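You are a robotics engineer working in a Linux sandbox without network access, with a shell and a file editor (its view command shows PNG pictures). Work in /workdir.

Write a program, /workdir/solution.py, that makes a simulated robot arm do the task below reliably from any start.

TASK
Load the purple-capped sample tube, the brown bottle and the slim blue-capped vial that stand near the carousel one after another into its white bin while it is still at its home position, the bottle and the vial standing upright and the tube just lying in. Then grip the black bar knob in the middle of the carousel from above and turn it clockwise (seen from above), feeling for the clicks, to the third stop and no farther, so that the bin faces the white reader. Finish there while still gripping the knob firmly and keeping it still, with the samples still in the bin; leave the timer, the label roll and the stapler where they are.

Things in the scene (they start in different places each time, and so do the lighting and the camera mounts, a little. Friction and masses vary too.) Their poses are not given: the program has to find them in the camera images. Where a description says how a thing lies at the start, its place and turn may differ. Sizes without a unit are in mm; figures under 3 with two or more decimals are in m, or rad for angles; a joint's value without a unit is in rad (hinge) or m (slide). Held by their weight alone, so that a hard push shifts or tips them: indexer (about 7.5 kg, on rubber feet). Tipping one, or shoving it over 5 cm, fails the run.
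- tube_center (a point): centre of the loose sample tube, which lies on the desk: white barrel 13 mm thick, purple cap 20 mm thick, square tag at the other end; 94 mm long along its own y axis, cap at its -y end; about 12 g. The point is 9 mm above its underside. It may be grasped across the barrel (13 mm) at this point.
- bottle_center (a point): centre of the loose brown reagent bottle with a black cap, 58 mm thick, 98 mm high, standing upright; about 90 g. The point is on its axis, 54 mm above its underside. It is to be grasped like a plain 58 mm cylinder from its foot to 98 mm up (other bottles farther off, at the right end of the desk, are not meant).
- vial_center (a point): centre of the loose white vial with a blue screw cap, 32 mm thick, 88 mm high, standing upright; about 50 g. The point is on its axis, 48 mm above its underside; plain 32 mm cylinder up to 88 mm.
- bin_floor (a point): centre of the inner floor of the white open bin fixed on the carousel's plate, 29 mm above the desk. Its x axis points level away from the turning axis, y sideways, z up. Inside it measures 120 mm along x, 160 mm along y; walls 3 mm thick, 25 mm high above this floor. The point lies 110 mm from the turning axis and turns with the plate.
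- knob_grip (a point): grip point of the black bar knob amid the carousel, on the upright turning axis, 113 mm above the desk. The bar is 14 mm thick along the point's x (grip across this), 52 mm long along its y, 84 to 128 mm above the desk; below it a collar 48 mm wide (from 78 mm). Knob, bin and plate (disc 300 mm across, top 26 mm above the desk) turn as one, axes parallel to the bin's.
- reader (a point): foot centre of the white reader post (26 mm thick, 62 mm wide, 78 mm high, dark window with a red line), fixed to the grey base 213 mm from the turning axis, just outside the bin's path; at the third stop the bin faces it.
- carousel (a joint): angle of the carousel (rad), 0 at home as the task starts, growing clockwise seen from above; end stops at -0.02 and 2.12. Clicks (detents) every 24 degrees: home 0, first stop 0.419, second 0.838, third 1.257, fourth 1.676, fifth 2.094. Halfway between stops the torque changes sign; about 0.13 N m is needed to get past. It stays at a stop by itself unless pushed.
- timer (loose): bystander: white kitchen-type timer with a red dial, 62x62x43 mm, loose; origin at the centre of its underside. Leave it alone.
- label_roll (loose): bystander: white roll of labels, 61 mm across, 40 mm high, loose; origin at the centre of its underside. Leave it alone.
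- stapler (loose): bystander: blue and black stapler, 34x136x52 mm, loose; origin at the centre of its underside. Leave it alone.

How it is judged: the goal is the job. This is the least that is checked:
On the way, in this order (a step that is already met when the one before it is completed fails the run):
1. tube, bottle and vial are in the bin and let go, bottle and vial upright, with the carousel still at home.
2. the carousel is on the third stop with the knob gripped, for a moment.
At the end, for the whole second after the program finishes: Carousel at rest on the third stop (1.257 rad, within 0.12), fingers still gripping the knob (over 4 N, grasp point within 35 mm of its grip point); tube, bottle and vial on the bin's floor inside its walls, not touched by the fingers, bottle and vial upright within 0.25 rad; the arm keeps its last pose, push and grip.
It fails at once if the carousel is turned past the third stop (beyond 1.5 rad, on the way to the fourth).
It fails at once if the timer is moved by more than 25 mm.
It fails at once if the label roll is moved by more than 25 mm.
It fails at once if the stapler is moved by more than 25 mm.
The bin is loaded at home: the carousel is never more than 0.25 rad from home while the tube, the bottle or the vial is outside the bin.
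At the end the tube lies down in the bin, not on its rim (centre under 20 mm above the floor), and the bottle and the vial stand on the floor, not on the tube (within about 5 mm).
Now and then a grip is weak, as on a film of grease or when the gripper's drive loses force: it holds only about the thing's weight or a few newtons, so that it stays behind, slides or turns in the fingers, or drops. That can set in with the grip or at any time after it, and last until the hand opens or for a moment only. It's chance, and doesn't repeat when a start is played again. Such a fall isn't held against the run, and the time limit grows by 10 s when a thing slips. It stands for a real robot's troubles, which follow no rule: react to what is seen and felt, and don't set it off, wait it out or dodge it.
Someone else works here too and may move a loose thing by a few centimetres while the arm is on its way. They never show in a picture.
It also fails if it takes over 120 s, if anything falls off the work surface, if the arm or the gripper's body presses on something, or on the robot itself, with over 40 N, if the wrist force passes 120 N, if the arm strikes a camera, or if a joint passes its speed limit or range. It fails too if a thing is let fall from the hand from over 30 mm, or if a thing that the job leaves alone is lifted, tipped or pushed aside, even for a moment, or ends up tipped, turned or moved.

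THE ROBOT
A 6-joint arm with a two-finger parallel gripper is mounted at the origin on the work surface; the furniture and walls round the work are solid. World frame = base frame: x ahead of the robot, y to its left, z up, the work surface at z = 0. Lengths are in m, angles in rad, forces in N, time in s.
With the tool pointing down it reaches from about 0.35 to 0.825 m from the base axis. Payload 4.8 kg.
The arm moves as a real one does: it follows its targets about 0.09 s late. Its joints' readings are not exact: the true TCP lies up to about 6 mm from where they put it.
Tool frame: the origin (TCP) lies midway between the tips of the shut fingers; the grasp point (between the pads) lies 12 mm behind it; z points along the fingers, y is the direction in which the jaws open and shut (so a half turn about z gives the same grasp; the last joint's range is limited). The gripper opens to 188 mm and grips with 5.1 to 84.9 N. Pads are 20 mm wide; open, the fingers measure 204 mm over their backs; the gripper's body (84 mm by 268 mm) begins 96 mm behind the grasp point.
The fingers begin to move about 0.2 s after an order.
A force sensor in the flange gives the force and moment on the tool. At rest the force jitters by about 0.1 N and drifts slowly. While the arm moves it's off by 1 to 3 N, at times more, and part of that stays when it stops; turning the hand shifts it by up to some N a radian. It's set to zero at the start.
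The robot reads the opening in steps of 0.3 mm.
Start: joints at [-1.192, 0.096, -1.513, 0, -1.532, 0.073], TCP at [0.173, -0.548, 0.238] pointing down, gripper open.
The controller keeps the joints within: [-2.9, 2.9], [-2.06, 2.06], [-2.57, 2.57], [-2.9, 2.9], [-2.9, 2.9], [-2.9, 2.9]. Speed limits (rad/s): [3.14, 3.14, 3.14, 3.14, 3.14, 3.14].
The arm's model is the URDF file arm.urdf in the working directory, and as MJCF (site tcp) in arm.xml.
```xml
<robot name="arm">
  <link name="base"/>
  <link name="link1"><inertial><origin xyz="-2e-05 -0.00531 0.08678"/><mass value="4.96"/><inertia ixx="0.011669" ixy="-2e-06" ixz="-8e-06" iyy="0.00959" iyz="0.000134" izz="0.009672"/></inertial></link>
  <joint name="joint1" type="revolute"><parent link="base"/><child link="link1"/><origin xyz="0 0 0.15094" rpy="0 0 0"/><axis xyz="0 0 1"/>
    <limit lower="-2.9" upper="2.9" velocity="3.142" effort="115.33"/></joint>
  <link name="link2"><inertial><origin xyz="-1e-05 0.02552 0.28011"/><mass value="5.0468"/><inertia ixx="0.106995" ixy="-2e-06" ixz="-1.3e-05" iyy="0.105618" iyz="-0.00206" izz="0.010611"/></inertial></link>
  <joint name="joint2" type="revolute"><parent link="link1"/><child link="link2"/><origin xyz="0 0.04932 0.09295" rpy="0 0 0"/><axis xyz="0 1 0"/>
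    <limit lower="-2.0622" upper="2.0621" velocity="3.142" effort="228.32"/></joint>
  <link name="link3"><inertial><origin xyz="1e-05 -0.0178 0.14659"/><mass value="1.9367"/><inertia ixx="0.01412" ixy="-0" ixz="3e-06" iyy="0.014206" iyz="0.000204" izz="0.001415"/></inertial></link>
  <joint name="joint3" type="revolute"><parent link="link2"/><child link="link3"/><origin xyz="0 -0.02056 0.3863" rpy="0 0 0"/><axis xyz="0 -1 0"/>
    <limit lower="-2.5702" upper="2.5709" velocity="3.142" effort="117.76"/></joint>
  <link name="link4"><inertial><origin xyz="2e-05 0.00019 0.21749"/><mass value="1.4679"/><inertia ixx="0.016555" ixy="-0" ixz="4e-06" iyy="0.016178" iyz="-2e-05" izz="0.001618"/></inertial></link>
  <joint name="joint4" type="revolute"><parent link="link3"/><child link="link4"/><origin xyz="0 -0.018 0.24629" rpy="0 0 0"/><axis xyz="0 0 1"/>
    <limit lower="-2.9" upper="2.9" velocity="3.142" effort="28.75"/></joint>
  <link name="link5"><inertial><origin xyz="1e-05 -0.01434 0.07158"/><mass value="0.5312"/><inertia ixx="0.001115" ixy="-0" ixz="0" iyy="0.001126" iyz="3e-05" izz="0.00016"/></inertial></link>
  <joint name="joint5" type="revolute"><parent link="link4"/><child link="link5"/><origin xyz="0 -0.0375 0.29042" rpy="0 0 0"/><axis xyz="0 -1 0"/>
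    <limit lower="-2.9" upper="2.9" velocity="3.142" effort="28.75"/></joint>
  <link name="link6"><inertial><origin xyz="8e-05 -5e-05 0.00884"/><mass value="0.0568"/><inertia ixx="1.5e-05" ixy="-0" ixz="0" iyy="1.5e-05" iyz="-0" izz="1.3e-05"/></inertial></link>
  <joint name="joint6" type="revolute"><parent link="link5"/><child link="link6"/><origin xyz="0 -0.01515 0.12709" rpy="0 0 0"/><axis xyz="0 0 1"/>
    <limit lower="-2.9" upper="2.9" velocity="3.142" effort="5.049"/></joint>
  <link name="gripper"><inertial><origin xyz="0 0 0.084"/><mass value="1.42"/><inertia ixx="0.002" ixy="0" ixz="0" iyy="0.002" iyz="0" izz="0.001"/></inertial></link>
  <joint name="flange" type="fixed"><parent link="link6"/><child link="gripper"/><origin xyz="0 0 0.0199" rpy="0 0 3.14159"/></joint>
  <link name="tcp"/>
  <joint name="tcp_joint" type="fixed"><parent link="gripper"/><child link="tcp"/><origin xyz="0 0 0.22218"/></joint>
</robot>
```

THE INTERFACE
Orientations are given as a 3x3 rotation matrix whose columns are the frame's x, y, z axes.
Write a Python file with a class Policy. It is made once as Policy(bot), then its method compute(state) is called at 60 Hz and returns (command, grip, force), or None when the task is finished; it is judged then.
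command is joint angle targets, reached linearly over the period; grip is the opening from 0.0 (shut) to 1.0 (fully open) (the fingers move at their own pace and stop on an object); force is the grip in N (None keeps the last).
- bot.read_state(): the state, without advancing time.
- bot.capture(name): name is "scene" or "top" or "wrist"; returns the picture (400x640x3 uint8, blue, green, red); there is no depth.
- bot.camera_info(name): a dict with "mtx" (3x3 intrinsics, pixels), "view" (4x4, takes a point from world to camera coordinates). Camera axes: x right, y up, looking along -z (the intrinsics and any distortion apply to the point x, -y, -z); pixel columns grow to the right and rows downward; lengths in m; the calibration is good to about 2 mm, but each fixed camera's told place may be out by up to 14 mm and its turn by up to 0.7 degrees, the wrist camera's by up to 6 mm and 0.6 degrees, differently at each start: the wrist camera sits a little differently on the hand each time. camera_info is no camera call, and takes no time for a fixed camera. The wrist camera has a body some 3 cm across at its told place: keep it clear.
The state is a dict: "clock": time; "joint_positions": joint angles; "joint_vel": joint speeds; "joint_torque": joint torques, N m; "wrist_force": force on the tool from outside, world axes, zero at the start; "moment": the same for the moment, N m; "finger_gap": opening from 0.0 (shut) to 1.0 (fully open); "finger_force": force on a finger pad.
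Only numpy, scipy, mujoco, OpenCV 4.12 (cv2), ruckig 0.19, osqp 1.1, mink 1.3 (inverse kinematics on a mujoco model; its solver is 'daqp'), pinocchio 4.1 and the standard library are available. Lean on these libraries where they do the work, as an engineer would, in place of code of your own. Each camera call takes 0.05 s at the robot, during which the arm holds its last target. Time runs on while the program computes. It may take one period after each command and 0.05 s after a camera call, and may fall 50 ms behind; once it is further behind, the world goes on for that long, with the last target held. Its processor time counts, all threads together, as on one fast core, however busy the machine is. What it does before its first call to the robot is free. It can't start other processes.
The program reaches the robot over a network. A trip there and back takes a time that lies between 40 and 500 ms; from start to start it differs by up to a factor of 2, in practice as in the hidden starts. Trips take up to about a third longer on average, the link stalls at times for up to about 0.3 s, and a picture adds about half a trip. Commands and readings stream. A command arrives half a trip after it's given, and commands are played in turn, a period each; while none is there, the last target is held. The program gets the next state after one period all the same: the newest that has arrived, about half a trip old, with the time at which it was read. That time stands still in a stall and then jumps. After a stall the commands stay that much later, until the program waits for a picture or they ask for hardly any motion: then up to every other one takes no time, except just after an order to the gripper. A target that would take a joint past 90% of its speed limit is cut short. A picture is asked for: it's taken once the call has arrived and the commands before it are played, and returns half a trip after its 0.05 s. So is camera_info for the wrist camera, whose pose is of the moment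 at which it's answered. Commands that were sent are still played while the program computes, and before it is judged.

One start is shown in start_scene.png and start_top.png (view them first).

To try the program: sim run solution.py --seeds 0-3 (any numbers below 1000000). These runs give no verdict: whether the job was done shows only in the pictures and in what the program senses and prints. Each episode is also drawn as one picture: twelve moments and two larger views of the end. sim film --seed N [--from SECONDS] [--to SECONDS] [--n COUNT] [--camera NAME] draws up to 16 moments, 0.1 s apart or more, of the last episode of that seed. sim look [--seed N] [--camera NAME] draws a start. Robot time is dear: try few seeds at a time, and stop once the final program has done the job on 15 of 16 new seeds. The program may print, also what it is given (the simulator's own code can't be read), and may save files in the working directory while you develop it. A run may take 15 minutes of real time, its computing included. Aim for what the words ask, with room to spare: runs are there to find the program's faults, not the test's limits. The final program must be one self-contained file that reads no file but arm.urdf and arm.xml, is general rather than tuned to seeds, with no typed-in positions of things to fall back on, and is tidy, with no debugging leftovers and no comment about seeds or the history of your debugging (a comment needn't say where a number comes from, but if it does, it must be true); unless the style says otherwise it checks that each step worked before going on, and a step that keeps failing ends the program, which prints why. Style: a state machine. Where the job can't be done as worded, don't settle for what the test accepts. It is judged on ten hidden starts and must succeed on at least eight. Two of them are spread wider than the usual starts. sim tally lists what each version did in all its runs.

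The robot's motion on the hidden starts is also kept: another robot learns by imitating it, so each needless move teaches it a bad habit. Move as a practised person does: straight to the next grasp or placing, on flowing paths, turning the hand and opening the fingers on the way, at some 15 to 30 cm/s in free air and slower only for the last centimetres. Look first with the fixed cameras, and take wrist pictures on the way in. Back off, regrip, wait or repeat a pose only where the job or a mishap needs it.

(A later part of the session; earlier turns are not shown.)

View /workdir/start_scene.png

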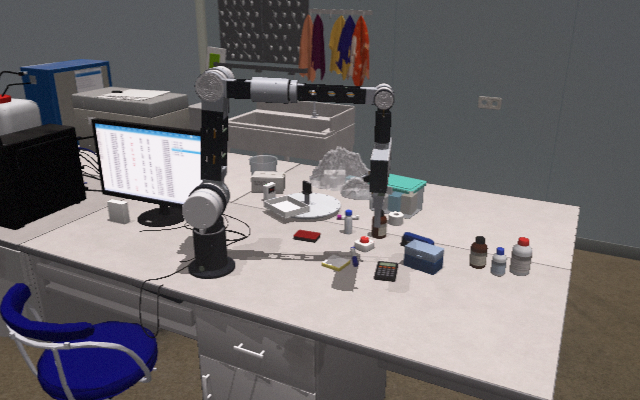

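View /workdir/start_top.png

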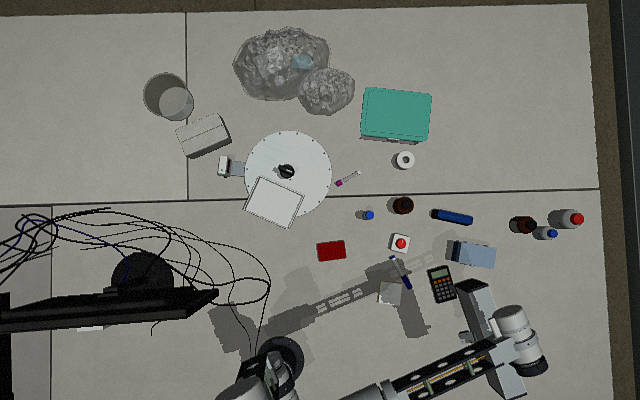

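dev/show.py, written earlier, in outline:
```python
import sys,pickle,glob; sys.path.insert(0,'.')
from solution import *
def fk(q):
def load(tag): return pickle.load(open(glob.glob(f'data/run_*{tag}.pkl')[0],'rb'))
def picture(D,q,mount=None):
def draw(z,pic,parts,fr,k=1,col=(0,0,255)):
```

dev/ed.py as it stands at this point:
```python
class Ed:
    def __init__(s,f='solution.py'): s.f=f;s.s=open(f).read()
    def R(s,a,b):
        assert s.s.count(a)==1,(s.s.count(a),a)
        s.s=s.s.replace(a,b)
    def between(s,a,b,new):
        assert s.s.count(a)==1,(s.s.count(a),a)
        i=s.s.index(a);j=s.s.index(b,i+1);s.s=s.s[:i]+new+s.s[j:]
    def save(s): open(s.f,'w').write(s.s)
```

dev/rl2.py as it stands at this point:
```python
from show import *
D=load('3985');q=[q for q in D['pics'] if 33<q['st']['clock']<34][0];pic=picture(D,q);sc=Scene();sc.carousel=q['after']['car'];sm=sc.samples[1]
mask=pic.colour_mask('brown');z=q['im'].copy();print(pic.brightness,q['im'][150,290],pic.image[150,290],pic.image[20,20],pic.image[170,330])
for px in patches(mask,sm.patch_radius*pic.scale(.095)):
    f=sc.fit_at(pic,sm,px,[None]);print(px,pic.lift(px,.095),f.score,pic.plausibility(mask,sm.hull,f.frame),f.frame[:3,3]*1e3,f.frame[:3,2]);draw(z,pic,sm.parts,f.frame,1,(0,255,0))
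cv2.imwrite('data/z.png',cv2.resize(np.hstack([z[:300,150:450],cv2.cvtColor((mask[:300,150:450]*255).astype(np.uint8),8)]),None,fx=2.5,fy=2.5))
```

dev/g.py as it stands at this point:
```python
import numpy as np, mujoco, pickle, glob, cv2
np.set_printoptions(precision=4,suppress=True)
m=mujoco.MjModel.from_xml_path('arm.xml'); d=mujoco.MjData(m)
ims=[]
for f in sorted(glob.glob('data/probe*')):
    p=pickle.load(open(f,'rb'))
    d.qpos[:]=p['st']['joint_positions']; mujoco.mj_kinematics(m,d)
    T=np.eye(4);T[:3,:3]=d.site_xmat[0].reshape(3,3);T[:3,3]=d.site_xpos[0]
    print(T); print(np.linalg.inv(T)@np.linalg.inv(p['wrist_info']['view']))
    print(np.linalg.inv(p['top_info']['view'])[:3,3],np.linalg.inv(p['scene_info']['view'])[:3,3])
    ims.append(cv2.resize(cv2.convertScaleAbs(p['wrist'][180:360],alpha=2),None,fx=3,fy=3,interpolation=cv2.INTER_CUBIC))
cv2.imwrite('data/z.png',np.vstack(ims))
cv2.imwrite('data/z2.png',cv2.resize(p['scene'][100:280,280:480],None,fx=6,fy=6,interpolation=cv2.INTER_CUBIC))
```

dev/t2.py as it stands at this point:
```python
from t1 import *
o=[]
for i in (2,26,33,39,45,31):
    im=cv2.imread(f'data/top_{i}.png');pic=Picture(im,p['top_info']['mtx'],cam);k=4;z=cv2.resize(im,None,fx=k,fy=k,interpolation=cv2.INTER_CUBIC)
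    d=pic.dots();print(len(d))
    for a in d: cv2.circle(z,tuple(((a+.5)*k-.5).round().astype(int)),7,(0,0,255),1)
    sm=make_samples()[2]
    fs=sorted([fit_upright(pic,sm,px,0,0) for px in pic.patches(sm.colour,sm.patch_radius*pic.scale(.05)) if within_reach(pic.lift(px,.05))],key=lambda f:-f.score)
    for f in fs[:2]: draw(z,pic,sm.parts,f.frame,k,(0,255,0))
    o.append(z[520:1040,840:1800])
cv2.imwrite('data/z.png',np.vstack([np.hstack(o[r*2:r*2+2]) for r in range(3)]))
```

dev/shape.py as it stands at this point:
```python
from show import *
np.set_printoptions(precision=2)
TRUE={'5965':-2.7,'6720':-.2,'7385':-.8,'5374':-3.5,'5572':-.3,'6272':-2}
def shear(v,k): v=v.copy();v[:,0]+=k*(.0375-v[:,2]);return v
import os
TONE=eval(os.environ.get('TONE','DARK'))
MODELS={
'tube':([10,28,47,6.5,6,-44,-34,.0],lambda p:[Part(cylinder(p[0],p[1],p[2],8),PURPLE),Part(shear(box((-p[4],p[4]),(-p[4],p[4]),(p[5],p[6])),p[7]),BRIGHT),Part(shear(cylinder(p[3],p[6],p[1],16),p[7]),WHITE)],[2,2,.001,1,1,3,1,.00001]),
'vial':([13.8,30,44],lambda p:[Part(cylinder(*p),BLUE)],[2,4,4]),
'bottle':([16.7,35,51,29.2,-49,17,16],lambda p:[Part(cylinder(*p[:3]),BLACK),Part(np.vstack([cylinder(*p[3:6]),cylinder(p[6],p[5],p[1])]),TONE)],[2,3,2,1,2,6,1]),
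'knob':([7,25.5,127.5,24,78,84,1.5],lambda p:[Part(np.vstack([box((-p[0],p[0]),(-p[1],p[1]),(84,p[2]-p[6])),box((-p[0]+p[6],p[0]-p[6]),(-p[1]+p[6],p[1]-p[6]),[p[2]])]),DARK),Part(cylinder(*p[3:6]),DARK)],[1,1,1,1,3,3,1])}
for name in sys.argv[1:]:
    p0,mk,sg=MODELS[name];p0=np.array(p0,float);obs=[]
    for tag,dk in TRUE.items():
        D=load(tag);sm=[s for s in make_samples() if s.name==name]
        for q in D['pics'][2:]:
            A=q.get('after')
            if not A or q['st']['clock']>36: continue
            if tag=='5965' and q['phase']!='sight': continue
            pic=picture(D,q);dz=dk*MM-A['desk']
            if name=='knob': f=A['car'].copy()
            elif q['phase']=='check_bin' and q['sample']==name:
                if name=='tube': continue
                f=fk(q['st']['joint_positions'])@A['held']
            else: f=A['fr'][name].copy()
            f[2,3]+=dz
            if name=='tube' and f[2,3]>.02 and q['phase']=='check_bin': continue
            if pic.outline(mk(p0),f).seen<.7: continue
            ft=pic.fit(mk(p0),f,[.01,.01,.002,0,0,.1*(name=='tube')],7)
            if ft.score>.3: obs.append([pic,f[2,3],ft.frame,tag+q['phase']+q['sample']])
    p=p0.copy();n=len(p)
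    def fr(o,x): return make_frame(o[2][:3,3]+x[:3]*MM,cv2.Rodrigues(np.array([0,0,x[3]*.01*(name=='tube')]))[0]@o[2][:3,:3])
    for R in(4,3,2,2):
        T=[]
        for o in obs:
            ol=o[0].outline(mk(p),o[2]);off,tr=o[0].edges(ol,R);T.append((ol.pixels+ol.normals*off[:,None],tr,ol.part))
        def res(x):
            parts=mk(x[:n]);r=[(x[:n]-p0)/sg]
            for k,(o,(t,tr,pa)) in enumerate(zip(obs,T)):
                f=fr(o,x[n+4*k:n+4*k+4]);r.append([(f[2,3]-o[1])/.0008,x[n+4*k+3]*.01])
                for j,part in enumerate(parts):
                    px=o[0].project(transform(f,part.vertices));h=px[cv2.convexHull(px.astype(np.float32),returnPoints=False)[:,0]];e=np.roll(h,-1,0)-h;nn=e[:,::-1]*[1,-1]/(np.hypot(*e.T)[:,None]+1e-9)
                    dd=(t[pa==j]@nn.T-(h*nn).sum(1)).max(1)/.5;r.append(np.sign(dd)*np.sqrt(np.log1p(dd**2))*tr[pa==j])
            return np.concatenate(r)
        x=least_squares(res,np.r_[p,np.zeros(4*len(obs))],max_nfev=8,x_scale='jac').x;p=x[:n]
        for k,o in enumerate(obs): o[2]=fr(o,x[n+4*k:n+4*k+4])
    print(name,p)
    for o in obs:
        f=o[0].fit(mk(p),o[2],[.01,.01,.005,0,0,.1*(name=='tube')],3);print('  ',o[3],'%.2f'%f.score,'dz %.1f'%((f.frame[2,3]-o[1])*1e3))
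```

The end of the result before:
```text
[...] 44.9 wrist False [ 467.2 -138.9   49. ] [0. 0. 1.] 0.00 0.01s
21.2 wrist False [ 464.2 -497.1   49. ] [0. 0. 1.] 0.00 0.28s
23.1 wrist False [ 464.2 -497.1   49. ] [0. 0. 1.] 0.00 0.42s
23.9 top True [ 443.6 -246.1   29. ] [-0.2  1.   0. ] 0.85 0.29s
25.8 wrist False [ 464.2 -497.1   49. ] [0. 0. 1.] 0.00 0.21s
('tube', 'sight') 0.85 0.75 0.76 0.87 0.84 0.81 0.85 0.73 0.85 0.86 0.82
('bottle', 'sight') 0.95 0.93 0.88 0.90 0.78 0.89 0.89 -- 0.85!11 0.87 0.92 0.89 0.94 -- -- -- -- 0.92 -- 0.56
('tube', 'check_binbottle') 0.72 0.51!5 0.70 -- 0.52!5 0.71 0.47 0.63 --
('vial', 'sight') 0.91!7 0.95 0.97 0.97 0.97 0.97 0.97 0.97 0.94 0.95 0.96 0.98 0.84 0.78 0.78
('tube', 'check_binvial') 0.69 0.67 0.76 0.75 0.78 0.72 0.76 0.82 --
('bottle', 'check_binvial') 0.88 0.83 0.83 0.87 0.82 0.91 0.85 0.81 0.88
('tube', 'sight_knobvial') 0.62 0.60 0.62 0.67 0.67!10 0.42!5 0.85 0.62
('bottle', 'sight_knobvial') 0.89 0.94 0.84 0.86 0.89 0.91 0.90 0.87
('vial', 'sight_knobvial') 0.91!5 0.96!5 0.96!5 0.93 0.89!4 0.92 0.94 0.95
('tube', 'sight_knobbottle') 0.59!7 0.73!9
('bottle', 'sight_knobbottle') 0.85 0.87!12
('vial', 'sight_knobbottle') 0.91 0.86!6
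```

```bash
cd /workdir && cat > dev/rl2.py <<'E'
from show import *
o=[]
for tag,t in(('0857',25.8),('0857',32.6),('5709',27.5)):
    D=load(tag);q=[q for q in D['pics'] if abs(q['st']['clock']-t)<.1][0];pic=picture(D,q);sc=Scene();sc.carousel=D['pics'][5]['after']['car'];sm=sc.samples[1]
    mask=pic.colour_mask('brown');k=3;z=cv2.resize(cv2.convertScaleAbs(q['im'],alpha=1.6),None,fx=k,fy=k,interpolation=cv2.INTER_CUBIC)
    if t==32.6: f=pic.fit(sm.parts,fk(q['st']['joint_positions'])@q['after']['held'],[.004]*3+[.05]*3,10)
    else:
        px=patches(mask,sm.patch_radius*pic.scale(.095))[0];f=sc.fit_at(pic,sm,px,np.radians(np.arange(0,360,9)))
    print(f.score,pic.plausibility(mask,sm.hull,f.frame),f.frame[:3,3]*1e3,f.frame[:3,2]);g=pic.fit(sm.parts,f.frame,[.004]*3+[.05]*3,3);print(' ',g.score,g.frame[:3,3]*1e3,g.frame[:3,2]*100)
    ol=pic.outline(sm.parts,f.frame);off,tr=pic.edges(ol,2.5)
    for a,h in zip(ol.pixels,tr*np.clip(1-(off/1.5)**2,0,1)): cv2.circle(z,tuple(((a+.5)*k-.5).round().astype(int)),1,(0,255*h,255*(1-h)),-1)
    c=np.clip((ol.pixels.mean(0)*k).astype(int)-300,0,[1320,600]);o.append(z[c[1]:c[1]+600,c[0]:c[0]+600])
cv2.imwrite('data/z.png',np.hstack(o))
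p=pickle.load(open(sorted(glob.glob('data/probe*'))[1],'rb'));cam=np.linalg.inv(p['top_info']['view'])*[1,-1,-1,1];B=[];C=[]
for i in range(48):
    pic=Picture(cv2.imread(f'data/top_{i}.png'),p['top_info']['mtx'],cam);sc=Scene();sc.carousel=np.eye(4);b=sc.samples[1];sc.carousel[:2,3]=(.6,0);sc.locate(pic,b,thorough=False)
    m=pic.colour_mask('brown')
    for L,pt in((B,b.centre),(C,np.array([.235,-.555,.02]))):
        d=np.zeros_like(m);cv2.circle(d,tuple(pic.project(pt).round().astype(int)),14,1,-1);L.append(int((m*d).sum()))
print(sorted(B));print(sorted(C))
E
python dev/rl2.py
```

View /workdir/data/z.png

```text
0.60139390074088 1.0 [ 447.4 -262.6   40.1] [-0.2  1.   0. ]
  0.5835153798733264 [ 447.6 -262.4   40.8] [-21.4  97.7   1.3]
0.68716720100819 0.7687943262411348 [506.  148.6 145.2] [-0.1 -0.1  1. ]
  0.6721539365803741 [505.9 148.4 145.3] [-5.2 -6.6 99.6]
0.7828364203400572 1.0 [ 680.7 -299.8   29.1] [1.  0.3 0. ]
  0.775574377806914 [ 680.6 -299.8   29. ] [95.5 29.7  0.5]
[59, 113, 120, 137, 137, 148, 150, 150, 152, 153, 154, 158, 159, 164, 170, 172, 175, 176, 177, 179, 179, 180, 182, 182, 183, 183, 183, 184, 186, 187, 188, 191, 193, 193, 199, 200, 202, 206, 207, 209, 212, 213, 214, 215, 215, 217, 231, 260]
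[0, 0, 0, 0, 0, 0, 0, 0, 0, 1, 1, 2, 5, 7, 8, 11, 16, 16, 21, 23, 25, 26, 26, 28, 30, 37, 41, 42, 44, 44, 45, 45, 50, 51, 55, 57, 58, 58, 60, 62, 64, 65, 65, 66, 66, 67, 68, 77]
```

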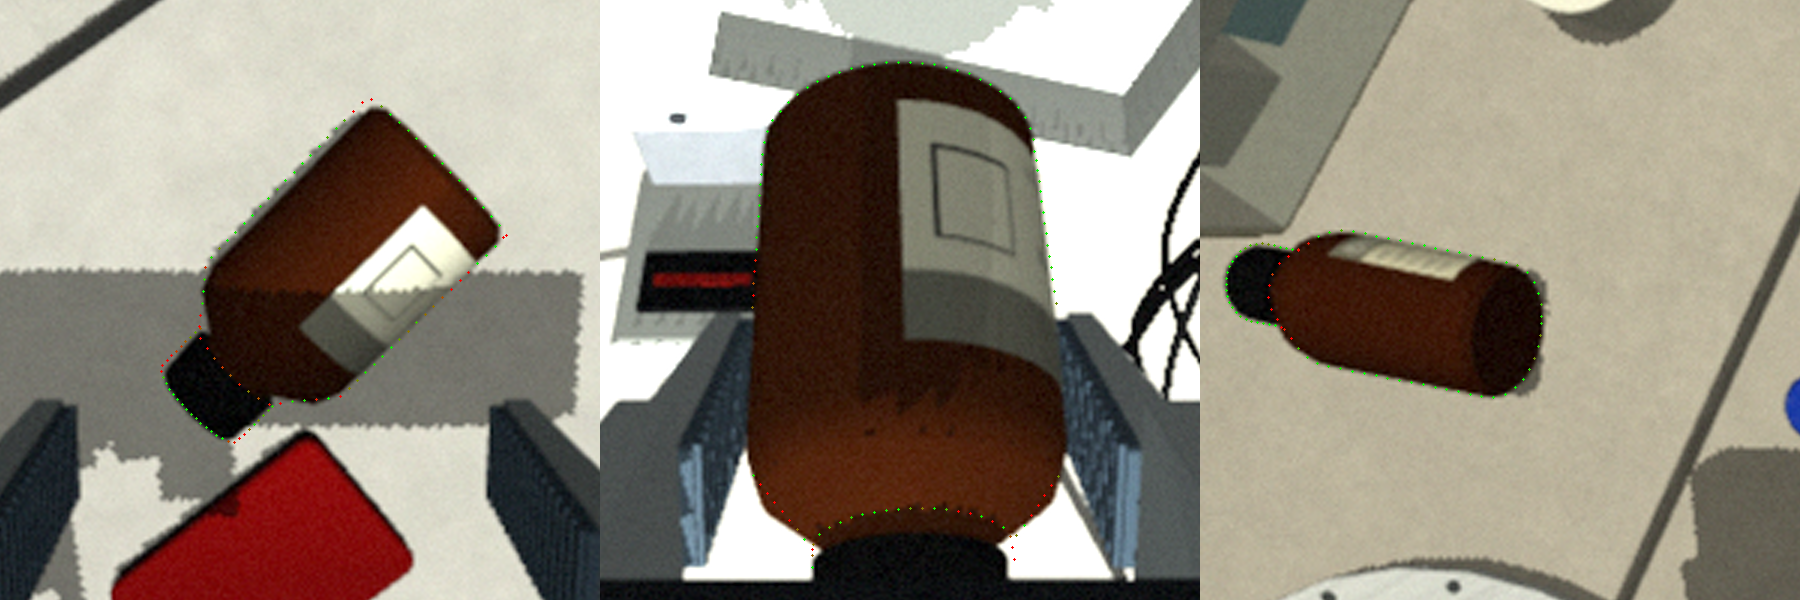

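```bash
cd /workdir && python - <<'E'
import sys; sys.path.insert(0,'dev')
from ed import Ed
e=Ed('dev/shape.py')
e.between("'bottle':","'knob':","""'bottle':([16.6,37,53,29.1,-49,19.5,16,25,29,27],lambda p:[Part(cylinder(*p[:3]),BLACK),Part(np.vstack([cylinder(p[3],p[4]+2,p[5]),cylinder(p[9],p[4],p[5]),cylinder(p[7],p[5],p[8]),cylinder(p[6],p[5],p[1])]),BROWN)],[2,3,2,1,2,6,2,3,3,2]),
""")
e.R("    p=p0.copy();n=len(p)\n","""    obs=obs[::2]
    for tag,t in(('0857',25.8),('0857',32.6),('5709',27.5),('5709',24.6))*2:
        D=load(tag);q=[q for q in D['pics'] if abs(q['st']['clock']-t)<.1][0];pic=picture(D,q);sc=Scene();sc.carousel=D['pics'][5]['after']['car'];sm=sc.samples[1]
        if t==32.6: f=pic.fit(sm.parts,fk(q['st']['joint_positions'])@q['after']['held'],[.004]*3+[.05]*3,10).frame
        else:
            f=sc.fit_at(pic,sm,patches(pic.colour_mask('brown'),sm.patch_radius*pic.scale(.095))[0],np.radians(np.arange(0,360,9))).frame
            sm.frame=f;sc.put(pic,sm,f);f[2,3]=.028;f=pic.fit(sm.parts,f,[.01,.01,.001,0,0,.05],5).frame
        obs.append([pic,f[2,3],f,'L%s'%t])
    p=p0.copy();n=len(p)
""")
e.save()
E
python dev/shape.py bottle
```

```text
Traceback (most recent call last):
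  File "/workdir/dev/shape.py", line 36, in <module>
    f=sc.fit_at(pic,sm,patches(pic.colour_mask('brown'),sm.patch_radius*pic.scale(.095))[0],np.radians(np.arange(0,360,9))).frame
                       ~~~~~~~~~~~~~~~~~~~~~~~~~~~~~~~~~~~~~~~~~~~~~~~~~~~~~~~~~~~~~~~~~^^^
IndexError: index 0 is out of bounds for axis 0 with size 0
```

```bash
cd /workdir && sed -i "s/,('5709',24.6))\*2/)*3/" dev/shape.py && python dev/shape.py bottle
```

```text
bottle [ 16.22  37.85  54.94  28.79 -48.66  21.55  11.5   25.12  28.93  26.96]
   5965sightbottle 0.86 dz 2.8
   6720check_binbottle 0.94 dz -0.3
   6720sight_knobvial 0.92 dz -2.5
   7385check_binbottle 0.83 dz -2.4
   7385sight_knobvial 0.82 dz -1.2
   5374check_binbottle 0.92 dz 2.9
   5374sight_knobvial 0.88 dz 1.6
   5572check_binbottle 0.92 dz -0.0
   5572sight_knobvial 0.85 dz -1.5
   6272sightbottle 0.91 dz 2.2
   6272check_binvial 0.81 dz 2.7
   L25.8 0.74 dz -4.8
   L32.6 0.74 dz -1.0
   L27.5 0.89 dz 2.9
   L25.8 0.74 dz -4.8
   L32.6 0.74 dz -1.0
   L27.5 0.89 dz 2.9
   L25.8 0.74 dz -4.8
   L32.6 0.73 dz -1.0
   L27.5 0.89 dz 2.9
```

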